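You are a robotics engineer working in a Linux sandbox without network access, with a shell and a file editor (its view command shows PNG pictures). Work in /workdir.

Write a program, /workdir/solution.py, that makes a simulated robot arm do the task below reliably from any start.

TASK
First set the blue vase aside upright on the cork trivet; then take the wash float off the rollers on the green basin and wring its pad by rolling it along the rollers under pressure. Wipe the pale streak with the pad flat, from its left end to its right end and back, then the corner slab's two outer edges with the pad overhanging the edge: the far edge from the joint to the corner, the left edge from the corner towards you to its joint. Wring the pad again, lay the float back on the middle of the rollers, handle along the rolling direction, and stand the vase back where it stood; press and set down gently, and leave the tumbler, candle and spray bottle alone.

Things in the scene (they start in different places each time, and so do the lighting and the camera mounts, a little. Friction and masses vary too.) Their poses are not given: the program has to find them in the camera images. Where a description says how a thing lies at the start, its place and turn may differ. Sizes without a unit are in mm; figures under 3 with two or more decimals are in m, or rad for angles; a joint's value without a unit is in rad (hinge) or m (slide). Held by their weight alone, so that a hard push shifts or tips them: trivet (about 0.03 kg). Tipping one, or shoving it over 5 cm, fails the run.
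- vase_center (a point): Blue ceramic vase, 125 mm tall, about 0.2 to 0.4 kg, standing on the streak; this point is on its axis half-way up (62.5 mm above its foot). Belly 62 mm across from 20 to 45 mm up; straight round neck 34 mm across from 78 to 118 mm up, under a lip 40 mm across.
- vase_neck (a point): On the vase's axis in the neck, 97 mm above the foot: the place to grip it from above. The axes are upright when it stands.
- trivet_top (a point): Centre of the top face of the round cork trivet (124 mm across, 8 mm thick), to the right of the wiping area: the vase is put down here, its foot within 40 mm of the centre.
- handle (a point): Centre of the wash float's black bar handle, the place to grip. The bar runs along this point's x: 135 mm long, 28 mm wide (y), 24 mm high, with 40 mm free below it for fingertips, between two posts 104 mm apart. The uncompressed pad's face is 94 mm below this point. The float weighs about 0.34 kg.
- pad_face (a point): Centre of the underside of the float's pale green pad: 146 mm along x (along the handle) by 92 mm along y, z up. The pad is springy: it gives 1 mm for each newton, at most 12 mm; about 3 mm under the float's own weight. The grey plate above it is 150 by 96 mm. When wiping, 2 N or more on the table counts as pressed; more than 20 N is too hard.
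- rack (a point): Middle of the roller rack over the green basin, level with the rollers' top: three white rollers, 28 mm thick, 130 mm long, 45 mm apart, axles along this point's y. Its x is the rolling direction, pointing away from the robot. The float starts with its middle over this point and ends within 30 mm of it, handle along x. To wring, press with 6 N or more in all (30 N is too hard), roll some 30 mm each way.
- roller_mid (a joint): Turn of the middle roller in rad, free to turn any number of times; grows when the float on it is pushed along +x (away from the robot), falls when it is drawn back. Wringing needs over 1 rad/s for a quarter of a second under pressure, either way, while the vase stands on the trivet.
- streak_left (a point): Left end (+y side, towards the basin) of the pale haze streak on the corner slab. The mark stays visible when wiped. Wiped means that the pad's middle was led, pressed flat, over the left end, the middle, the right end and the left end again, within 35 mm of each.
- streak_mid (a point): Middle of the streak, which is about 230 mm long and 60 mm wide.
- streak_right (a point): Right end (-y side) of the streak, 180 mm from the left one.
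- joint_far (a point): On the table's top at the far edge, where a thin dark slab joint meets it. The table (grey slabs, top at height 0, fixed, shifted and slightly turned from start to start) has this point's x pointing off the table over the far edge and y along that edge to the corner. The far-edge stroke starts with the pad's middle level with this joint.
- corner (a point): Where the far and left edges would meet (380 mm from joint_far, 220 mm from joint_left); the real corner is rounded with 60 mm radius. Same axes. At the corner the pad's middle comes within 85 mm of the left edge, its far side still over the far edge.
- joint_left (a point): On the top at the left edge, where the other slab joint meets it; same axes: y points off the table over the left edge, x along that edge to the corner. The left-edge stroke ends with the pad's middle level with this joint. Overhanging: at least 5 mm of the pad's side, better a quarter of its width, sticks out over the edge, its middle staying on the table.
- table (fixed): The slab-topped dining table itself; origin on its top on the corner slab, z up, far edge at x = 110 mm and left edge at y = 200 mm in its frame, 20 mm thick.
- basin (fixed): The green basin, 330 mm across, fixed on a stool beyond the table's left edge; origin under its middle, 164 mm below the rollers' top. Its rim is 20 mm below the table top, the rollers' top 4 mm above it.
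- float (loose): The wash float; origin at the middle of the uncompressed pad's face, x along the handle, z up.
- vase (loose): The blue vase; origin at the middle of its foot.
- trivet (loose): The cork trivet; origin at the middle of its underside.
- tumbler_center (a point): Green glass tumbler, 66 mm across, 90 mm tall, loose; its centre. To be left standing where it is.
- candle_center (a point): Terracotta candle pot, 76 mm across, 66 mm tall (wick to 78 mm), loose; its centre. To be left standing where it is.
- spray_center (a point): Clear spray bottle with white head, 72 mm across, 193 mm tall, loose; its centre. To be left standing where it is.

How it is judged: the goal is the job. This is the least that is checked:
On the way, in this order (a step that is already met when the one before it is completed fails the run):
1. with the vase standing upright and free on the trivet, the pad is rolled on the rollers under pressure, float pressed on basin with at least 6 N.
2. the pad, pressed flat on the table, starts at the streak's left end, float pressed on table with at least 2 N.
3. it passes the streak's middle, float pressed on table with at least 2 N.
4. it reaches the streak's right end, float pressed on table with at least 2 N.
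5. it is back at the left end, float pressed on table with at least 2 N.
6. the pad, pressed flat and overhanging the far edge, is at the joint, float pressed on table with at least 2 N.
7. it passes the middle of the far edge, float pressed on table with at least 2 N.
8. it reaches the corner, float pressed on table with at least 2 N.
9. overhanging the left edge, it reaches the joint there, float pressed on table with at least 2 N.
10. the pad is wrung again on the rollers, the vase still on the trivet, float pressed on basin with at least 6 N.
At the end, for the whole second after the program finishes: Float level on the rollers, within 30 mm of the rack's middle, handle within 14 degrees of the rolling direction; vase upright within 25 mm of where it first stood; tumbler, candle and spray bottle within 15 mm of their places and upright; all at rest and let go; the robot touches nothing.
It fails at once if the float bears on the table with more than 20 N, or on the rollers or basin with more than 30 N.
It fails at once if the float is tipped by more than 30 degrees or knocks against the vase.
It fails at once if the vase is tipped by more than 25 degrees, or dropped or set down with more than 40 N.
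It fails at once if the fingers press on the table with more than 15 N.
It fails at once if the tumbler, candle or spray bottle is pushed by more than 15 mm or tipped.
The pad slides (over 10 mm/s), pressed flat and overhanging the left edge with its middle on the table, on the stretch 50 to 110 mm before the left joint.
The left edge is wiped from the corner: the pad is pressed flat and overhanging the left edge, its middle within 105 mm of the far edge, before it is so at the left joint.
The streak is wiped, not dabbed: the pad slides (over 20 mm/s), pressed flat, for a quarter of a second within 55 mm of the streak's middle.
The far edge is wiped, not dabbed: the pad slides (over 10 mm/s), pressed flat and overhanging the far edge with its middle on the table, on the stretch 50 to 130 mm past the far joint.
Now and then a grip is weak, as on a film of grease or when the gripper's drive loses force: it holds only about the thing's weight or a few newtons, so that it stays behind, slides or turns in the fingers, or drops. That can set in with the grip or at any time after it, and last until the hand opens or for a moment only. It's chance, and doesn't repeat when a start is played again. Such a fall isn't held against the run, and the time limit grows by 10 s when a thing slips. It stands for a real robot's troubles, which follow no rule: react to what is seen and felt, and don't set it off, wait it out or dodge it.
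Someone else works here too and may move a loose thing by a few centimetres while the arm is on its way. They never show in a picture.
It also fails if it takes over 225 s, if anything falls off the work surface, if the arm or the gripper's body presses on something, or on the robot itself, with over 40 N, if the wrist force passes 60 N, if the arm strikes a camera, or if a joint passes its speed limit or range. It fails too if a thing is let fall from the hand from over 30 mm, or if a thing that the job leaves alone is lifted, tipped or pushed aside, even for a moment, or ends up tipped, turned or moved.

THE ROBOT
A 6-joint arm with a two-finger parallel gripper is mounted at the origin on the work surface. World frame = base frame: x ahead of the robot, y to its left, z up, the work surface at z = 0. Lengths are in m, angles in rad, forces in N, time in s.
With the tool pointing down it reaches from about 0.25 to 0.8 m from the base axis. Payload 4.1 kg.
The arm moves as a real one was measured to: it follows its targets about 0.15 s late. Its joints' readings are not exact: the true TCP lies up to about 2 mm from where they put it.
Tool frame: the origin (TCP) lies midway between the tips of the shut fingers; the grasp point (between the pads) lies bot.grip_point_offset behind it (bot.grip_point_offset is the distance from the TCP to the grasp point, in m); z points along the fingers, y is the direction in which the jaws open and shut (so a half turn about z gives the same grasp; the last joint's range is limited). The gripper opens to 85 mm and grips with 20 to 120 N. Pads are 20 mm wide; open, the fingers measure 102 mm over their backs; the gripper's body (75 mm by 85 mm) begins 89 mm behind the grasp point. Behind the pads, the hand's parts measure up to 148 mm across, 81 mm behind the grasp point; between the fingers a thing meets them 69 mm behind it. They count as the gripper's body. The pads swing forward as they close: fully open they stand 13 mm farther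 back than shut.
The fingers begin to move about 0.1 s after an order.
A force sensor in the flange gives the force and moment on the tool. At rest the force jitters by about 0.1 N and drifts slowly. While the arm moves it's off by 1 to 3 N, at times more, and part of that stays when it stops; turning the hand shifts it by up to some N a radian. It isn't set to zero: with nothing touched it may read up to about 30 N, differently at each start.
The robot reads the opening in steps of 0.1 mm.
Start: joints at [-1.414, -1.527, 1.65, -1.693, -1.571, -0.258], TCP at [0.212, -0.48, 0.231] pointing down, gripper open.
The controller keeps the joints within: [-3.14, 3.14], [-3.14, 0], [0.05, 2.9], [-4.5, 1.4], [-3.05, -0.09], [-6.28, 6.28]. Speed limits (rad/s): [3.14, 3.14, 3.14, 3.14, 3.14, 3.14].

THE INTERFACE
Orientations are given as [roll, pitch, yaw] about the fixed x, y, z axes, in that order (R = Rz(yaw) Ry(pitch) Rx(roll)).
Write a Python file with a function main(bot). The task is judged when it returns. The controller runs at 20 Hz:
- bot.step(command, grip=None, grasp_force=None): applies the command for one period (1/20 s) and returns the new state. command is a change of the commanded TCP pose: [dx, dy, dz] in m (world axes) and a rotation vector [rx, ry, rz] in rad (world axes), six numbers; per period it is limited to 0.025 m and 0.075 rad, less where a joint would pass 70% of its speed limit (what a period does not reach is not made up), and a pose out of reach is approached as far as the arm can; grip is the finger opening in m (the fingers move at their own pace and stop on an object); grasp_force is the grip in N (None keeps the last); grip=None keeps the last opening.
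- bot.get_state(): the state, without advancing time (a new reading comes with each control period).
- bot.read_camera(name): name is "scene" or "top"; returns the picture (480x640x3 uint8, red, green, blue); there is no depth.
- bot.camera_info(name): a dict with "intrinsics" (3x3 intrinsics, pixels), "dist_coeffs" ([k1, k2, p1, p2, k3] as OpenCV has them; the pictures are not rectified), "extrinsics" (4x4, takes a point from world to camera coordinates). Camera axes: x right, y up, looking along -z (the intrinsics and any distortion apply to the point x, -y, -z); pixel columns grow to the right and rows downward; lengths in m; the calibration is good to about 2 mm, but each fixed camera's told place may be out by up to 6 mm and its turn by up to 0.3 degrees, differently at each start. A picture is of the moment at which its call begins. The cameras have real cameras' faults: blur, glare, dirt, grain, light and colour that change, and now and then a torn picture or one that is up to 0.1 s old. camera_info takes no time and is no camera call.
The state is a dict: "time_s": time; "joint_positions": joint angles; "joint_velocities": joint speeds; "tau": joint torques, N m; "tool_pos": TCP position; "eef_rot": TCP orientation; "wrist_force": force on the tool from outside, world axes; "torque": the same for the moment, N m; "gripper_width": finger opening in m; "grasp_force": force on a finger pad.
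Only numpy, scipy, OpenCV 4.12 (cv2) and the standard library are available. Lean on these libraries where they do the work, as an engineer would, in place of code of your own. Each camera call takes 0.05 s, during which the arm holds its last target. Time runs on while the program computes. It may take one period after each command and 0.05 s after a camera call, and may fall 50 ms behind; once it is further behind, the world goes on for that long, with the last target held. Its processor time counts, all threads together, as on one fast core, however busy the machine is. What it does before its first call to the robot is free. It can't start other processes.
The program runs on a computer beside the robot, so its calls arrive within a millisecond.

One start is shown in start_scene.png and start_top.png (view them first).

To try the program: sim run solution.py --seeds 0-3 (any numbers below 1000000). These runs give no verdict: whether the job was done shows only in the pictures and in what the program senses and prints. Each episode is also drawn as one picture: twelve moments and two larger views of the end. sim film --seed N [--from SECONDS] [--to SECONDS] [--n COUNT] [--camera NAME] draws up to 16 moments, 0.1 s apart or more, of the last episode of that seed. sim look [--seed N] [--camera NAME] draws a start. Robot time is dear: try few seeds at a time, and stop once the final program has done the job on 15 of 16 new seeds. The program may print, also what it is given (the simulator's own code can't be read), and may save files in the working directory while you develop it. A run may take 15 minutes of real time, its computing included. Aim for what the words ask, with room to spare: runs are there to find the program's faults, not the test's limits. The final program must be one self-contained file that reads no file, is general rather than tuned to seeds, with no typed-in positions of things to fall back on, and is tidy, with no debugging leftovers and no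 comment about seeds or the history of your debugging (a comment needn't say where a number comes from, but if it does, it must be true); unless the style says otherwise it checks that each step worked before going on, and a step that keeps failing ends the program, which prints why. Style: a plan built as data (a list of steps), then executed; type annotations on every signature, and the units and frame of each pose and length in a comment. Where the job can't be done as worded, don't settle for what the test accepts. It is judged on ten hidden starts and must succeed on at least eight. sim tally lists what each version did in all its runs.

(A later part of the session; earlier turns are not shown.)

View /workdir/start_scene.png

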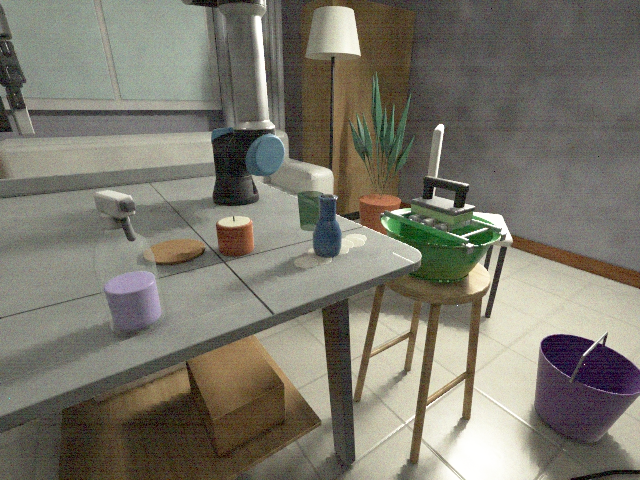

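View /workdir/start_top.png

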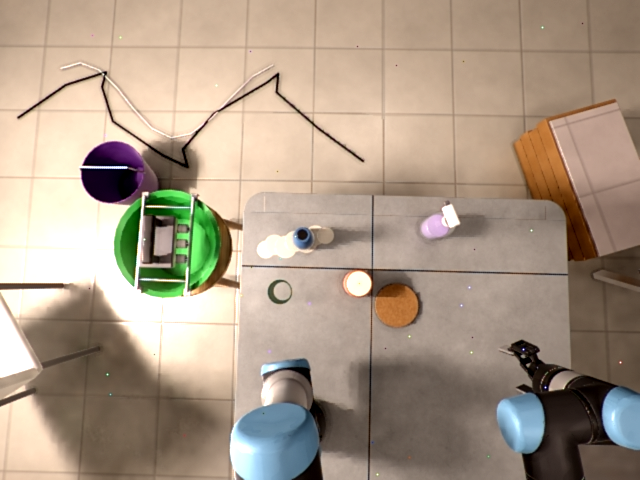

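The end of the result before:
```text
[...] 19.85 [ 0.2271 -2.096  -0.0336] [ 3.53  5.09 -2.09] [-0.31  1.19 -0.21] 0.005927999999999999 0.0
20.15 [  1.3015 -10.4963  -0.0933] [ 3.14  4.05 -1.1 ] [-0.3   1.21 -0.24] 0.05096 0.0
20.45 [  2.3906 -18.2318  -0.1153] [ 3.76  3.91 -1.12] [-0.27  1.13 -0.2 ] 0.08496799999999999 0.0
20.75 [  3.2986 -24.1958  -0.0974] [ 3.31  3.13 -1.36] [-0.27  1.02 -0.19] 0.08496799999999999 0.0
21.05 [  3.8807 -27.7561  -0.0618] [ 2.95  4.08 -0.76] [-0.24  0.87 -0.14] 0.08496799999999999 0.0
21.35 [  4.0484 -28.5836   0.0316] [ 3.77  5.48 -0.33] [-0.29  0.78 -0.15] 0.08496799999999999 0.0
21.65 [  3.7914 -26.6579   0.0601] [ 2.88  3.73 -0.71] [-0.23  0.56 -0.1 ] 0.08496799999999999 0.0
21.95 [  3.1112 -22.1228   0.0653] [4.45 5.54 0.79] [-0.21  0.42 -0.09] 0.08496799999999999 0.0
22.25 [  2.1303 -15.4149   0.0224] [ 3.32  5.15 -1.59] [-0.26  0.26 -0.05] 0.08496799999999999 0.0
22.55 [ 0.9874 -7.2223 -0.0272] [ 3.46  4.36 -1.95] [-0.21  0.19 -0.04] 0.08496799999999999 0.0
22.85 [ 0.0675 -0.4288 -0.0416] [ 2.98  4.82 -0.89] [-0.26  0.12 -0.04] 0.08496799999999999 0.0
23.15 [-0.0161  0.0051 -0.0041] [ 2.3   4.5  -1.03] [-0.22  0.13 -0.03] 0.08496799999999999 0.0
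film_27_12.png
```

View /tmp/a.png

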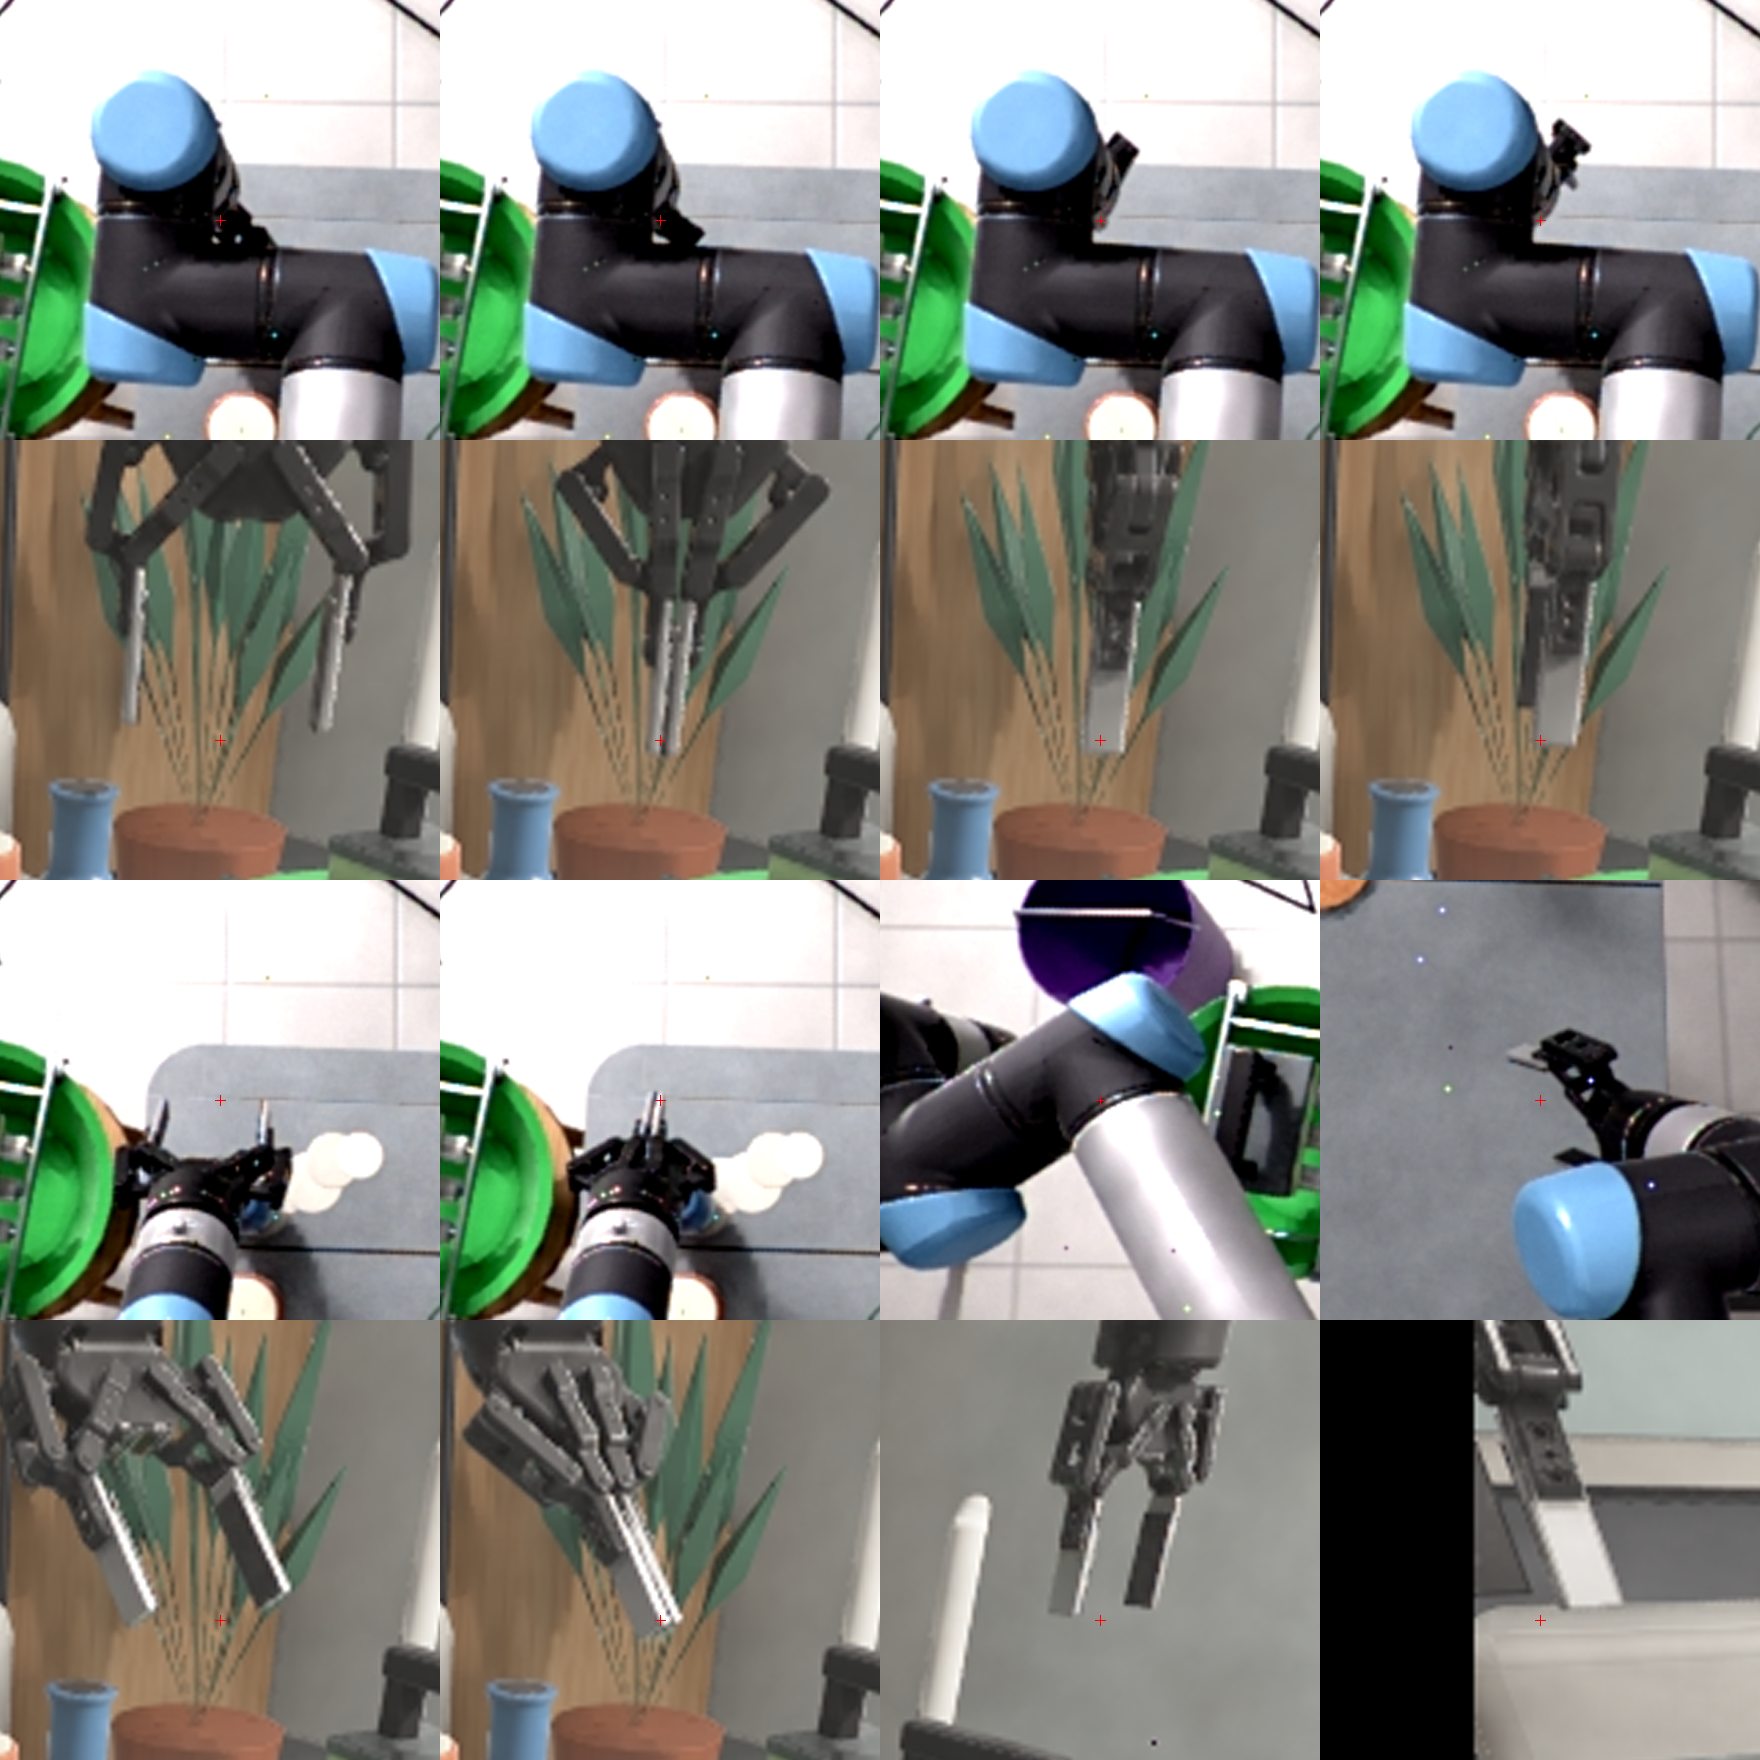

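```bash
cd /workdir; cat > /tmp/v.py <<'E'
import sys;sys.path.insert(0,'/workdir/dev')
from common import *
A=[];B=[];C=[]
for i in (12,2,19):
    t,s=load(i)
    u,v=s.proj([.52,.46,.02]);k=4.;M=np.array([[k,0,300-k*u],[0,k,240-k*v]])
    A.append(cv2.warpAffine(s.fr.mean(0).astype(np.uint8),M,(600,520),flags=cv2.INTER_CUBIC))
    B.append(t.ortho(0,.32,.72,.26,.66,.4/600)[:600,:600])
for i in (0,3,5,7,8,10,13,15,21):
    t,s=load(i);C.append(t.ortho(0,.45,.66,-.1,.32,.0007)[:290,:600])
cv2.imwrite('/tmp/a.png',np.vstack([np.hstack(A),np.hstack(B)])[...,::-1])
cv2.imwrite('/tmp/b.png',np.vstack([np.hstack(C[k:k+3]) for k in(0,3,6)])[...,::-1])
E
python3 /tmp/v.py
```

View /tmp/a.png

View /tmp/b.png

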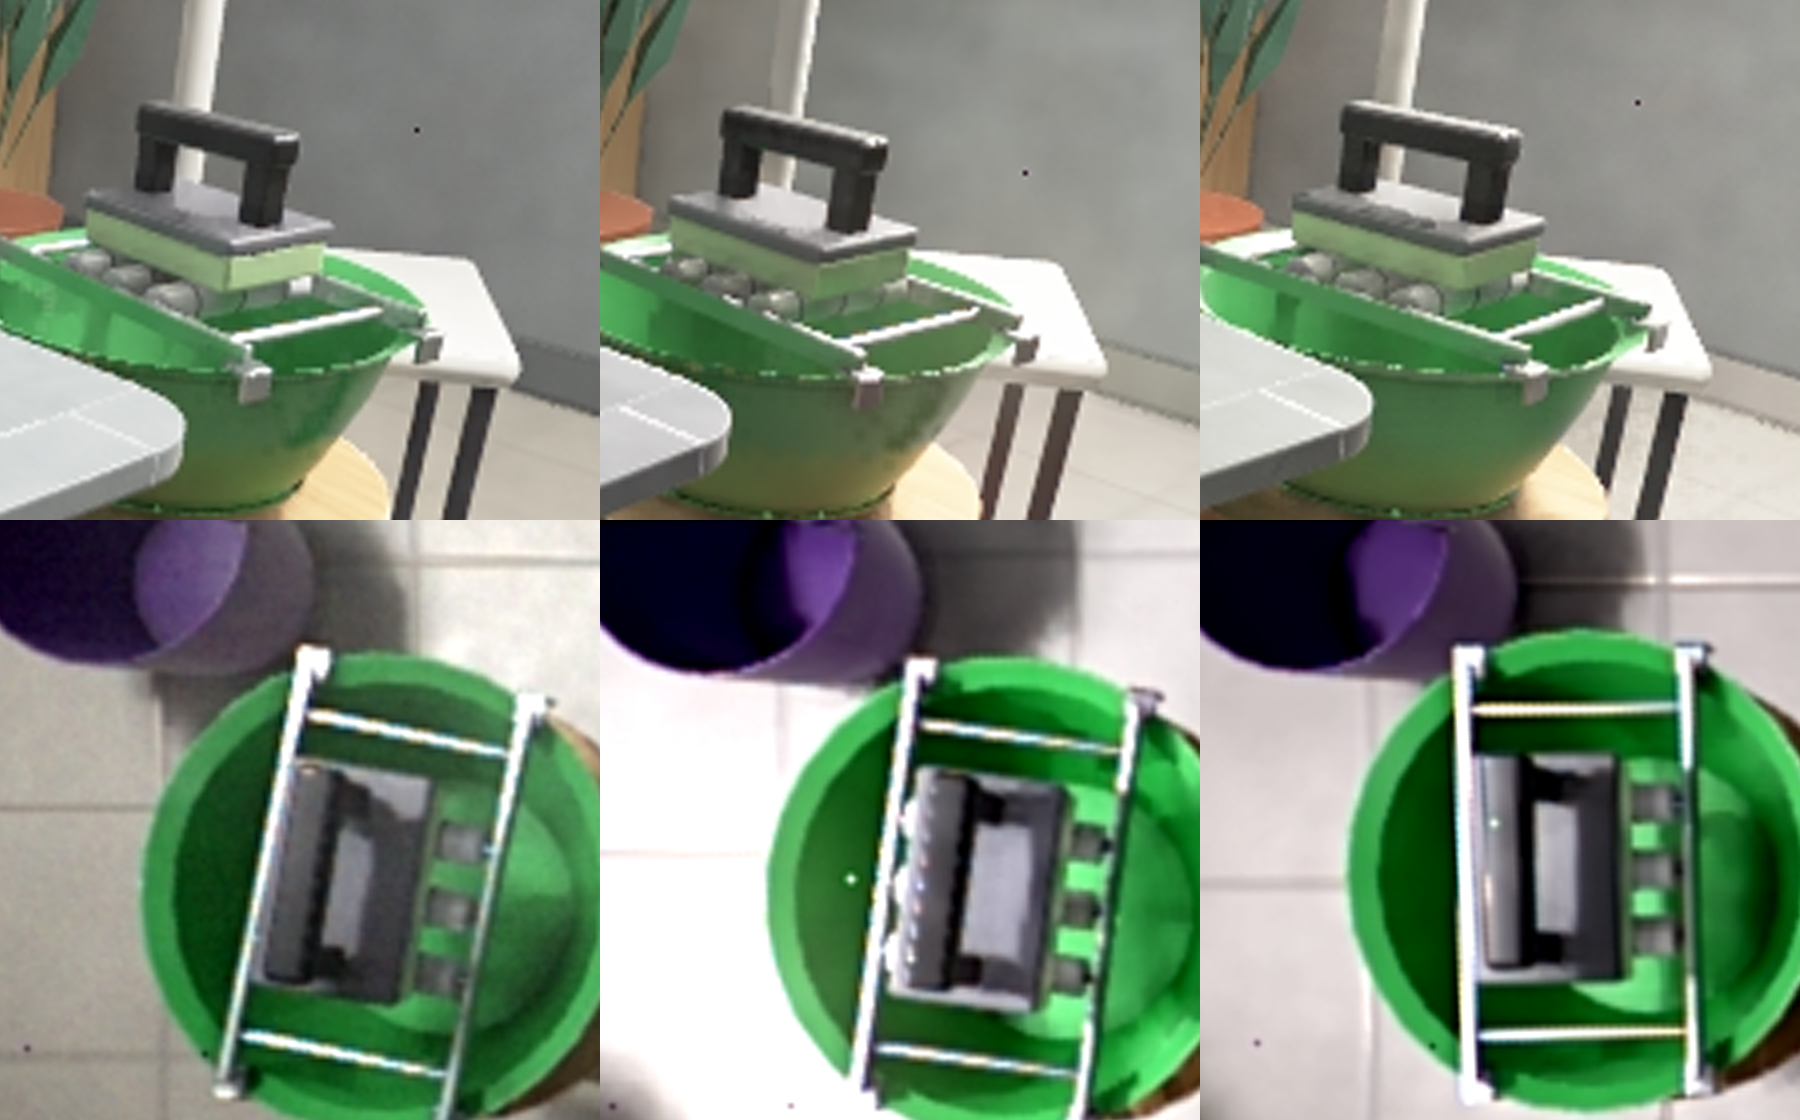

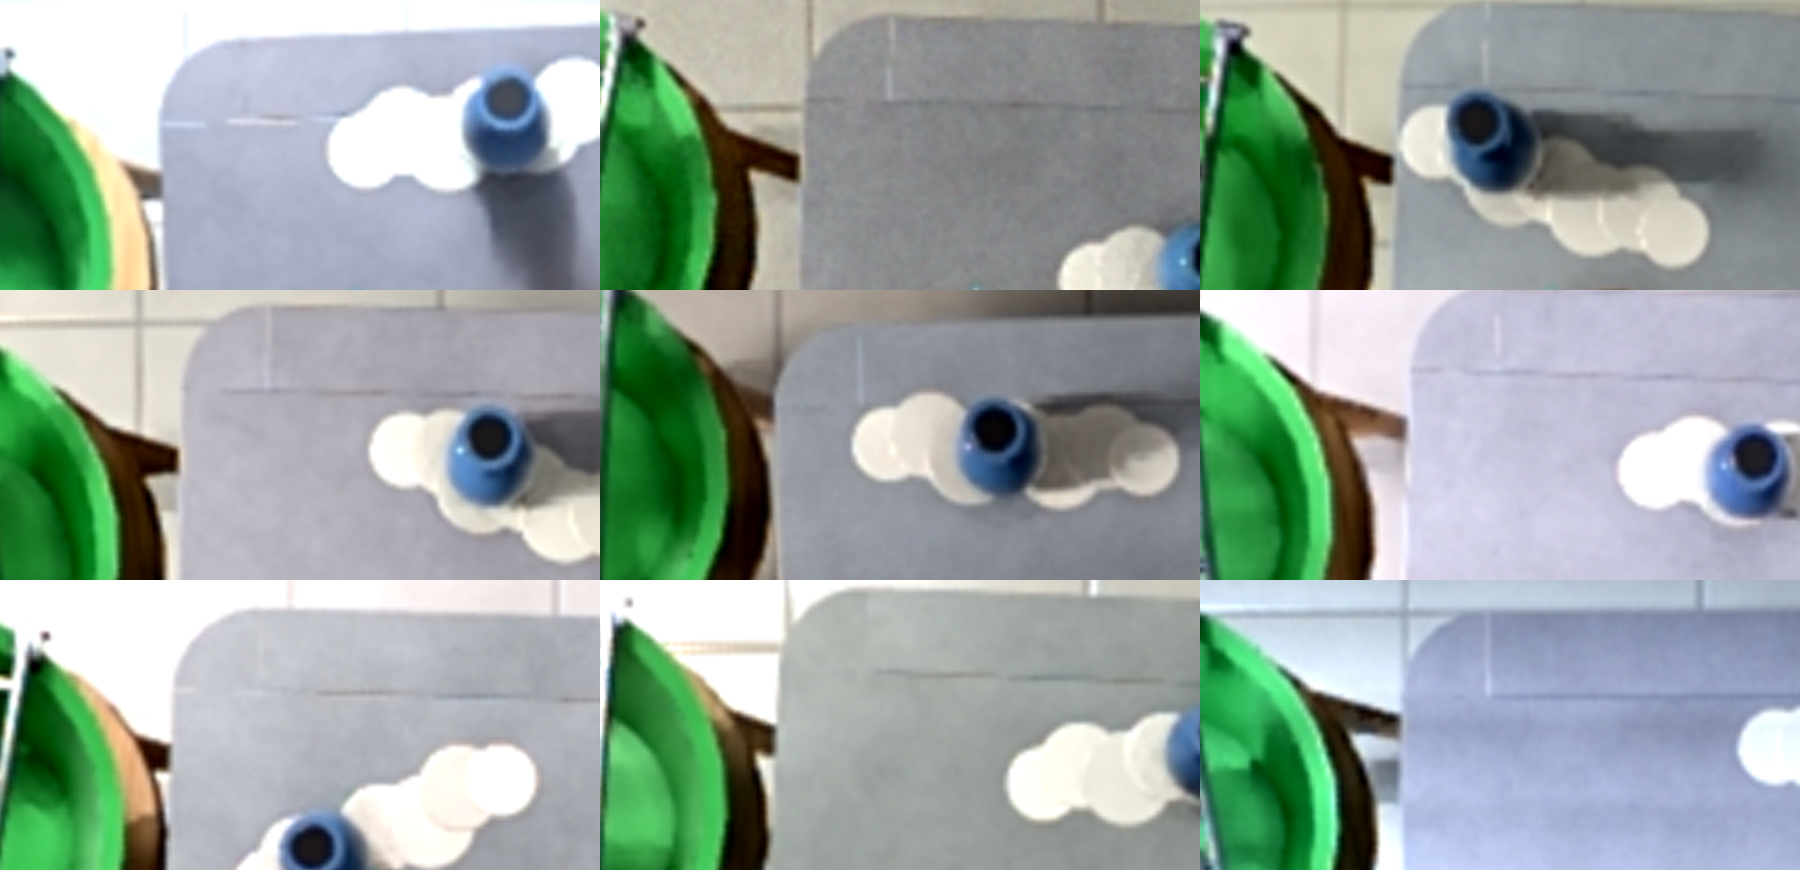

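```bash
cd /workdir; cat > dev/p1.py <<'E'
from __future__ import annotations

import itertools
from dataclasses import dataclass, field, replace
from typing import Any, Callable, Sequence

import cv2
import numpy as np
from scipy import ndimage, optimize, sparse
from scipy.sparse import csgraph
from scipy.spatial.transform import Rotation

Array = np.ndarray
cv2.setNumThreads(1)


class StepFailed(Exception):
    """A step did not work; the message says why."""


# ---------------------------------------------------------------- geometry

def turned(points: Array, yaw: float | Array) -> Array:
    """Points (..., 2 or 3) turned about z by yaw [rad]."""
    points = np.asarray(points, float)
    x, y = points[..., 0], points[..., 1]
    cos, sin = np.cos(yaw), np.sin(yaw)
    columns = [cos * x - sin * y, sin * x + cos * y]
    if points.shape[-1] == 3:
        columns.append(points[..., 2] + 0 * columns[0])
    return np.stack(columns, -1)


def to_world(pose: Array, points: Array) -> Array:
    """Points (..., 2 or 3) [m] of the pose's frame, in the world frame."""
    points = np.asarray(points, float)
    return turned(points, pose[3]) + pose[:points.shape[-1]]


def to_local(pose: Array, points: Array) -> Array:
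    """World points (..., 2 or 3) [m], in the pose's frame."""
    points = np.asarray(points, float)
    return turned(points - pose[:points.shape[-1]], -pose[3])


def half_turn_wrap(angle: float | Array) -> float | Array:
    """The angle [rad] modulo a half turn, within +-pi/2."""
    return (angle + np.pi / 2) % np.pi - np.pi / 2


def span(reach: float, step: float) -> Array:
    """Evenly spaced values from -reach to reach, zero among them."""
    count = round(reach / step)
    return np.arange(-count, count + 1) * step


def lattice(*axes: Sequence[float]) -> Array:
    """All combinations of the axes' values, shaped (len, len, ..., number of axes)."""
    return np.stack(np.meshgrid(*axes, indexing="ij"), -1).astype(float)


# ---------------------------------------------------------------- what things look like

# A tint weighs log(red, green, blue) so that the part scores above its surroundings.
Tint = tuple[float, float, float]
BLUE, ORANGE, RED = (-0.5, 0.0, 0.5), (0.5, 0.0, -0.5), (0.5, -0.5, 0.0)
GREEN, PURPLE = (-0.5, 1.0, -0.5), (0.5, -1.0, 0.5)
DARK, PALE = (-0.3, -0.4, -0.3), (0.3, 0.4, 0.3)
ANY_COLOUR = (0.0, 0.0, 0.0)


@dataclass(frozen=True)
class Part:
    """A convex solid, or a thin line if it has two corners."""
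    corners: Array  # (n, 3) [m], in the thing's frame
    tint: Tint


Model = Sequence[Part]  # later parts hide earlier ones


def lathe(tint: Tint, *rings: tuple[float, float], at: tuple[float, float] = (0, 0)) -> Part:
    """A round part from (height, radius) rings [m] about a vertical axis through `at` [m]."""
    angles = np.linspace(0, 2 * np.pi, 32, endpoint=False)
    return Part(np.vstack([turned([r, 0, z], angles) for z, r in rings]) + [*at, 0], tint)


def box(tint: Tint, length: float, width: float, heights: tuple[float, float],
        at: tuple[float, float] = (0, 0)) -> Part:
    """A box, length along x and width along y, centred on `at`; all in m."""
    corners = lattice([-length / 2, length / 2], [-width / 2, width / 2], heights)
    return Part(corners.reshape(-1, 3) + [*at, 0], tint)


def line(tint: Tint, start: Sequence[float], end: Sequence[float]) -> Part:
    """A thin line between two points [m]."""
    return Part(np.array([start, end], float), tint)


FAR_EDGE, LEFT_EDGE = 0.110, 0.200  # x and y [m], table frame
LEFT_JOINT, FAR_JOINT = -0.110, -0.180  # x and y [m], table frame

MODELS: dict[str, Model] = {
    "table": [line(DARK, (LEFT_JOINT, LEFT_EDGE, 0), (LEFT_JOINT, -0.45, 0)),
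              line(DARK, (FAR_EDGE, FAR_JOINT, 0), (-0.40, FAR_JOINT, 0))],
    "rack": [lathe(GREEN, (-0.164, 0.09), (-0.024, 0.165)),
             *(line(PURPLE, (-0.14, y, -0.010), (0.14, y, -0.010)) for y in (-0.073, 0.073)),
             *(line(PURPLE, (x, -0.06, -0.014), (x, 0.06, -0.014)) for x in (-0.107, 0.107))],
    "float": [box(ANY_COLOUR, 0.146, 0.092, (0.003, 0.030)),
              box(PURPLE, 0.150, 0.096, (0.030, 0.042)),
              *(box(DARK, 0.022, 0.022, (0.042, 0.082), (x, 0)) for x in (-0.052, 0.052)),
              box(DARK, 0.135, 0.028, (0.082, 0.106))],
    "vase": [lathe(BLUE, (0, 0.022), (0.020, 0.031), (0.045, 0.031), (0.078, 0.017)),
             lathe(BLUE, (0.078, 0.017), (0.118, 0.017)),
             lathe(BLUE, (0.118, 0.020), (0.125, 0.020))],
    "trivet": [lathe(ORANGE, (0, 0.062), (0.008, 0.062))],
    "tumbler": [lathe(GREEN, (0, 0.027), (0.090, 0.033))],
    "candle": [lathe(RED, (0, 0.038), (0.066, 0.038))],
    "spray": [lathe(PURPLE, (0.004, 0.032), (0.070, 0.032))],
    "streak": [lathe(PALE, (0, radius), at=(x, y)) for x, y, radius in (
        (0, 0.09, 0.026), (0.009, 0.06, 0.030), (-0.006, 0.03, 0.033), (0.006, 0, 0.031),
        (-0.006, -0.03, 0.032), (0.007, -0.06, 0.030), (0, -0.09, 0.025))],
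}


# ---------------------------------------------------------------- seeing

class Camera:
    """A fixed camera whose told pose can be corrected."""

    def __init__(self, info: dict[str, Any]) -> None:
        self.intrinsics = np.asarray(info["intrinsics"], float)
        self.distortion = np.asarray(info["dist_coeffs"], float)
        told = np.diag([1.0, -1, -1, 1]) @ np.asarray(info["extrinsics"], float)
        self.told_turn = told[:3, :3]
        self.told_place = -told[:3, :3].T @ told[:3, 3]  # [m], world frame
        self.correct(np.zeros(6))

    def correct(self, error: Array) -> None:
        """Apply a shift [m, world frame] and a rotation vector [rad] to the told pose."""
        self.place = self.told_place + error[:3]
        self.turn = Rotation.from_rotvec(error[3:]).as_matrix() @ self.told_turn

    def project(self, points: Array) -> Array:
        """Pixels (..., 2) of world points (..., 3) [m]; much faster than cv2.projectPoints."""
        local = (points - self.place) @ self.turn.T
        x, y = local[..., 0] / local[..., 2], local[..., 1] / local[..., 2]
        k1, k2, p1, p2, k3 = self.distortion
        r2 = x * x + y * y
        scale = 1 + r2 * (k1 + r2 * (k2 + r2 * k3)) + 2 * (p1 * y + p2 * x)
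        (fx, _, cx), (_, fy, cy), _ = self.intrinsics
        return np.stack([fx * (x * scale + p2 * r2) + cx, fy * (y * scale + p1 * r2) + cy], -1)


@dataclass(frozen=True)
class Outline:
    """Samples along a model's visible outline."""
    points: Array  # (n, 3) [m], in the thing's frame
    normals: Array  # (n, 2) outward, in the picture
    tints: Array  # (n, 3)
    solid: Array  # (n,) False on thin lines


@dataclass(frozen=True)
class View:
    """A picture, as log colours, and the camera that took it."""
    camera: Camera
    image: Array

    @staticmethod
    def of(camera: Camera, frames: Sequence[Array]) -> View:
        """Merge frames of a still scene; the median drops grain and torn frames."""
        image = np.median(np.array(frames), 0).astype(np.float32)
        return View(camera, np.log(cv2.GaussianBlur(image, (0, 0), 0.7) + 20))

    def outline(self, model: Model, pose: Array, count: int) -> Outline:
        """About `count` samples of the outline that the model shows at a pose."""
        pixels = [self.camera.project(to_world(pose, p.corners)).astype(np.float32) for p in model]
        orders = [cv2.convexHull(p, returnPoints=False).ravel() for p in pixels]
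        hulls = [p[order] for p, order in zip(pixels, orders)]
        spacing = sum(cv2.arcLength(hull, True) for hull in hulls) / count
        samples = []
        for i, (part, hull, order) in enumerate(zip(model, hulls, orders)):
            sides = np.roll(hull, -1, 0) - hull
            lengths = np.linalg.norm(sides, axis=1)
            ends = np.cumsum(lengths)
            along = np.arange(spacing / 2, ends[-1], spacing)
            side = np.searchsorted(ends, along)
            rest = ((ends[side] - along) / lengths[side])[:, None]
            corners = part.corners[order]
            points = corners[side] * rest + np.roll(corners, -1, 0)[side] * (1 - rest)
            normals = sides[side][:, ::-1] * [1, -1] / lengths[side, None]
            covers = [hulls[j] for j, other in enumerate(model) if len(other.corners) > 2
                      and (j > i or (j < i and other.tint == part.tint))]
            for point, normal, pixel in zip(points, normals, hull[side] + sides[side] * (1 - rest)):
                if all(cv2.pointPolygonTest(c, (pixel + normal).tolist(), False) < 0 for c in covers):
                    samples.append((point, normal, part.tint, len(part.corners) > 2))
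        return Outline(*map(np.array, zip(*samples)))

    def match(self, outline: Outline, poses: Array, gap: float) -> Array:
        """How well the picture, sampled `gap` pixels either side of the outline, shows the
        thing at each of the poses (n, 4): 0 for nothing there, towards 1 for a clear match."""
        pixels = self.camera.project(turned(outline.points, poses[:, 3:]) + poses[:, None, :3])
        inside, outside = (
            cv2.remap(self.image, (pixels + offset).astype(np.float32), None, cv2.INTER_LINEAR,
                      borderMode=cv2.BORDER_REPLICATE)
            for offset in (-gap * outline.normals * outline.solid[:, None], gap * outline.normals))
        contrast = np.einsum("pnc,nc->pn", inside - outside, outline.tints.astype(np.float32))
        plain = ~outline.tints.any(1)
        contrast[:, plain] = np.abs(inside[:, plain] - outside[:, plain]).mean(-1)
        return (contrast / (np.abs(contrast) + 0.12)).mean(1)


def refine(views: Sequence[View], model: Model, pose: Array, moves: Array) -> tuple[Array, float]:
    """Climb to the best match by ever smaller multiples of the moves (n, 4); pose and score."""
    steps = lattice(*[(0, -1, 1)] * len(moves)).reshape(-1, len(moves)) @ moves
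    for size, gap in ((1, 2.0), (0.5, 1.3), (0.25, 1.3), (0.125, 1.3)):
        outlines = [view.outline(model, pose, 240) for view in views]
        for _ in range(4):
            poses = pose + size * steps
            scores = np.mean([v.match(o, poses, gap) for v, o in zip(views, outlines)], 0)
            pose = poses[scores.argmax()]
            if scores.argmax() == 0:
                break
    return pose, float(scores.max())


GRID = 0.005  # [m] between the places tried in a search


def search(views: Sequence[View], model: Model, centre: Array, reach: Sequence[float],
           slack: int = 1) -> Array:
    """The best-matching pose within reach = (x [m], y [m], yaw [rad]) of a centre pose.
    The views may disagree over a window of `slack` grid cells."""
    xs, ys = span(reach[0], GRID), span(reach[1], GRID)
    tiles = [np.ix_(rows, columns) for rows, columns in itertools.product(
        *(np.array_split(np.arange(len(axis)), len(axis) // 30 + 1) for axis in (xs, ys)))]
    radius = max(np.abs(part.corners[:, :2]).max() for part in model)
    best_score, best_pose = -np.inf, centre
    for yaw in span(reach[2], 2 * GRID / radius):
        poses = centre + lattice(xs, ys, [0], [yaw])[:, :, 0, 0]
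        scores = np.zeros((len(views), len(xs), len(ys)))
        for (view, score), tile in itertools.product(zip(views, scores), tiles):
            flat = poses[tile].reshape(-1, 4)
            outline = view.outline(model, flat.mean(0), 30 + 10 * len(model))
            score[tile] = view.match(outline, flat, 2.0).reshape(poses[tile].shape[:2])
        total = (ndimage.maximum_filter(scores, (1, slack, slack)) + 0.2 * scores).sum(0)
        if total.max() > best_score:
            best_score, best_pose = total.max(), poses.reshape(-1, 4)[total.argmax()]
    return best_pose
E
cat > dev/t1.py <<'E'
import sys,time,pickle;sys.path.insert(0,'/workdir/dev')
import numpy as np,cv2,glob
from p1 import *
from multiprocessing import Pool
fs=sorted(glob.glob('/workdir/data/g_*.npz'))
def views(i):
    d=np.load(fs[i])
    return [View.of(Camera({k:d[n+'_'+k] for k in('intrinsics','dist_coeffs','extrinsics')}),d[n][:5]) for n in('top','scene')]
XY=np.array([[.004,0,0,0],[0,.004,0,0]]);XYA=np.vstack([XY,[0,0,0,.02]])
def run(i):
    V=views(i);out={};T=[]
    def f(n,c,r):
        t=time.time()
        p=search(V,MODELS[n],np.array(c,float),r,3)
        out[n]=[refine([v],MODELS[n],search([v],MODELS[n],p,(.02,.02,0)),XYA if r[2] else XY) for v in V]
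        T.append(round(time.time()-t,2))
        return out[n][0][0]
    tb=f('table',[.55,.1,0,0],(.12,.12,.1))
    rk=f('rack',[*to_world(tb,[0,.45]),.004,0],(.15,.1,.35))
    f('float',rk-[0,0,.003,0],(.03,.03,.15))
    for n in('vase','trivet','tumbler','candle','spray'): f(n,[*to_world(tb,[-.14,-.2]),0,0],(.26,.42,0))
    f('streak',out['vase'][0][0],(.06,.11,.7))
    return out,T
def draw(V,out):
    ims=[]
    for k,v in enumerate(V):
        im=np.clip(np.exp(v.image)-20,0,255).astype(np.uint8)
        im=cv2.resize(im,None,fx=2,fy=2,interpolation=cv2.INTER_CUBIC)
        for n,r in out.items():
            p=r[k][0]
            for q in v.camera.project(to_world(p,v.outline(MODELS[n],p,80).points)):
                cv2.circle(im,(int(q[0]*2+1),int(q[1]*2+1)),1,(255,0,0),-1)
        ims.append(im[300:700,180:1020] if k==0 else im[300:700,60:1060])
    return np.hstack(ims)[...,::-1]
if __name__=='__main__':
    R=Pool(4).map(run,range(len(fs)))
    pickle.dump(R,open('/tmp/R.pk','wb'))
    print(R[0][1])
    for i,(o,T) in enumerate(R):
        print(i,' | '.join(f"{n[:4]} {r[0][1]:.2f} {r[1][1]:.2f} {(r[1][0]-r[0][0])[0]*1e3:3.0f},{(r[1][0]-r[0][0])[1]*1e3:3.0f}" for n,r in o.items()))
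    cv2.imwrite('/tmp/a.png',np.vstack([draw(views(i),R[i][0]) for i in (12,11,22,6)]))
E
OMP_NUM_THREADS=1 OPENBLAS_NUM_THREADS=1 python3 dev/t1.py
```

View /tmp/a.png

```text
[0.16, 0.38, 0.03, 0.11, 0.09, 0.09, 0.09, 0.09, 0.21]
0 tabl 0.50 0.31  12,-13 | rack 0.45 0.25  16,-14 | floa 0.65 0.49  10,-23 | vase 0.49 0.51   9,-13 | triv 0.65 0.29  15,-12 | tumb 0.46 0.46  11,-12 | cand 0.15 0.37   9,-10 | spra 0.20 0.24   2,-10 | stre 0.56 0.56   9,-14
1 tabl 0.59 0.37 -19,  2 | rack 0.40 0.19 -13, 22 | floa 0.69 0.50 -18,  9 | vase 0.34 0.48 -22,  7 | triv 0.68 0.49 -22,  1 | tumb 0.41 0.44 -34, 16 | cand 0.34 0.40 -25,  6 | spra 0.35 0.30 -15, -3 | stre 0.30 0.33 -32,  9
2 tabl 0.64 0.39   3,  4 | rack 0.43 0.22   5, -3 | floa 0.61 0.40   5, -5 | vase 0.50 0.53   3,  0 | triv 0.67 0.53   1,  7 | tumb 0.36 0.38   0,  2 | cand 0.23 0.27 -20,  1 | spra 0.32 0.25  -3,  7 | stre 0.54 0.35   3,  3
3 tabl 0.55 0.32  -4,  1 | rack 0.44 0.23  -7,  4 | floa 0.68 0.37 -14, -1 | vase 0.60 0.46  -6, -2 | triv 0.67 0.35  -3,  4 | tumb 0.40 0.36  -9,  3 | cand 0.29 0.41  -8,  4 | spra 0.38 0.24 -10,  2 | stre 0.63 0.38  -7,  2
4 tabl 0.52 0.32   0, -2 | rack 0.39 0.24   8, -3 | floa 0.60 0.49   7,-16 | vase 0.48 0.58  -0,  1 | triv 0.64 0.58   1, -1 | tumb 0.44 0.47  -1, -3 | cand 0.17 0.32 -10,  3 | spra 0.20 0.29  -4, -3 | stre 0.45 0.53   0, -2
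5 tabl 0.56 0.41  -7,  3 | rack 0.43 0.18  -1, 15 | floa 0.69 0.45  -7, -3 | vase 0.51 0.53 -10, 10 | triv 0.71 0.31  -4, -1 | tumb 0.60 0.53 -10,  3 | cand 0.29 0.41 -14,  9 | spra 0.36 0.29  -3, -1 | stre 0.56 0.42  -6,  8
6 tabl 0.56 0.30   0,  3 | rack 0.47 0.20   4,  7 | floa 0.70 0.39   9,-13 | vase 0.54 0.34  -1,  3 | triv 0.66 0.52  -1,  4 | tumb 0.30 0.31  -4,  8 | cand 0.24 0.35  -5,  7 | spra 0.38 0.19  -5, -1 | stre 0.40 0.30  -1,  3
7 tabl 0.61 0.36  -3,  5 | rack 0.44 0.19   2, 13 | floa 0.70 0.46   5,-11 | vase 0.55 0.47  -4,  7 | triv 0.67 0.51  -4,  5 | tumb 0.50 0.40  -5,  8 | cand 0.23 0.37 -10, 10 | spra 0.29 0.26  -7,  5 | stre 0.63 0.45  -5,  4
8 tabl 0.60 0.28  13,  0 | rack 0.45 0.21  14,-11 | floa 0.63 0.39   7, -4 | vase 0.57 0.54  11, -5 | triv 0.69 0.35  11,  7 | tumb 0.53 0.39  13, -2 | cand 0.39 0.39   9,  4 | spra 0.36 0.20   3,  4 | stre 0.55 0.28  10, -2
9 tabl 0.60 0.40 -12, -1 | rack 0.32 0.22 -11, 10 | floa 0.47 0.50 -21, -5 | vase 0.42 0.59 -15,  7 | triv 0.42 0.54  -8,  3 | tumb 0.40 0.45 -16, -1 | cand 0.11 0.36 -16, 10 | spra 0.14 0.18  21, -3 | stre 0.12 0.51  -7,  3
10 tabl 0.58 0.40   0,  5 | rack 0.44 0.22   0, 13 | floa 0.66 0.49   2, -8 | vase 0.54 0.45  -2,  5 | triv 0.65 0.55   1,  5 | tumb 0.36 0.39  -3,  3 | cand 0.28 0.26  -8,  2 | spra 0.29 0.26  -2,  5 | stre 0.28 0.21  -1, 13
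11 tabl 0.35 0.33   4, -2 | rack 0.23 0.24   9, -2 | floa 0.45 0.43  12,-28 | vase 0.36 0.58   3,  2 | triv 0.52 0.35   2, -2 | tumb 0.40 0.44   3, -4 | cand 0.11 0.39  -1,  5 | spra 0.17 0.19  17,-15 | stre 0.19 0.32  -5, -4
12 tabl 0.58 0.35  -5, -2 | rack 0.40 0.25   3, -5 | floa 0.63 0.45   3,-22 | vase 0.50 0.46  -9, -3 | triv 0.68 0.37  -6,  1 | tumb 0.38 0.27  -5, -1 | cand 0.30 0.38 -11,  2 | spra 0.36 0.26 -12,  1 | stre 0.57 0.36  -6, -1
13 tabl 0.61 0.37  11, -7 | rack 0.46 0.24  17,-17 | floa 0.66 0.46   4,-21 | vase 0.50 0.57  12,-11 | triv 0.66 0.33  13, -3 | tumb 0.50 0.49  11, -8 | cand 0.24 0.22  -2, 22 | spra 0.36 0.24   1, -2 | stre 0.57 0.46   8, -8
14 tabl 0.68 0.38  -1, -3 | rack 0.43 0.24   1,  6 | floa 0.59 0.40   1,-17 | vase 0.46 0.60  -7,  1 | triv 0.65 0.31   3, -2 | tumb 0.44 0.44  -8,  0 | cand 0.22 0.40  -6,  1 | spra 0.34 0.27  -4, -3 | stre 0.55 0.51  -3,  1
15 tabl 0.56 0.30   4, -6 | rack 0.45 0.24  10, -2 | floa 0.68 0.40   6,-19 | vase 0.55 0.43  -1, -6 | triv 0.65 0.48   4, -4 | tumb 0.48 0.22   6, -6 | cand 0.29 0.42   1, -2 | spra 0.39 0.25  -4, -5 | stre 0.64 0.52   2, -7
16 tabl 0.65 0.31  10, -7 | rack 0.46 0.24  12, -6 | floa 0.66 0.35   4, -1 | vase 0.55 0.56   6, -6 | triv 0.65 0.53   9, -6 | tumb 0.45 0.24   5, -8 | cand 0.16 0.37   5, -3 | spra 0.31 0.26   6, -5 | stre 0.54 0.31   9, -5
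17 tabl 0.59 0.28  15,  5 | rack 0.43 0.19  18,  4 | floa 0.60 0.44   9, -2 | vase 0.49 0.47  13,  1 | triv 0.67 0.40  16,  9 | tumb 0.57 0.39  13,  4 | cand 0.36 0.34  13,  6 | spra 0.40 0.19  28,  9 | stre 0.59 0.47  13,  2
18 tabl 0.57 0.32  10, -4 | rack 0.34 0.24  13, -3 | floa 0.56 0.46   5, -8 | vase 0.45 0.49   8, -3 | triv 0.62 0.47   9, -2 | tumb 0.42 0.40   8, -5 | cand 0.24 0.25  31,-27 | spra 0.19 0.24  10,-26 | stre 0.31 0.41  10, -4
19 tabl 0.53 0.30 -10, -4 | rack 0.44 0.21  -4,  5 | floa 0.69 0.46  -5,-16 | vase 0.54 0.45 -11, -1 | triv 0.68 0.31 -10, -5 | tumb 0.50 0.48 -17,  2 | cand 0.26 0.41 -15,  2 | spra 0.36 0.25 -12, -4 | stre 0.60 0.34 -12, -0
20 tabl 0.56 0.26 -15, -3 | rack 0.43 0.16  -9,  8 | floa 0.66 0.41 -14, -7 | vase 0.60 0.31 -24,  3 | triv 0.65 0.43 -18, -3 | tumb 0.44 0.34 -23,  3 | cand 0.42 0.30 -19, -1 | spra 0.37 0.23 -10, -6 | stre 0.55 0.32 -13, -2
21 tabl 0.53 0.28   2,  3 | rack 0.44 0.22   9,  3 | floa 0.56 0.44   9,-15 | vase 0.60 0.48  -2,  5 | triv 0.68 0.54  -0,  5 | tumb 0.49 0.45  -1,  4 | cand 0.34 0.15 -19,-16 | spra 0.28 0.27  -2,  6 | stre 0.61 0.45   2,  3
22 tabl 0.57 0.31   1,  4 | rack 0.44 0.23   1,  5 | floa 0.69 0.34  13,-17 | vase 0.58 0.15 -17, 13 | triv 0.67 0.33  -1,  6 | tumb 0.46 0.44  -5,  5 | cand 0.19 0.17 -13, 14 | spra 0.32 0.23  -5,  7 | stre 0.63 0.21  -1,  6
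23 tabl 0.48 0.27  -1,  7 | rack 0.44 0.25  -0,  8 | floa 0.66 0.40  -8,  2 | vase 0.55 0.44  -4,  5 | triv 0.67 0.53  -2,  8 | tumb 0.45 0.19  -1,  7 | cand 0.29 0.31   4, -2 | spra 0.40 0.21  -5,  4 | stre 0.62 0.42  -2,  9
```

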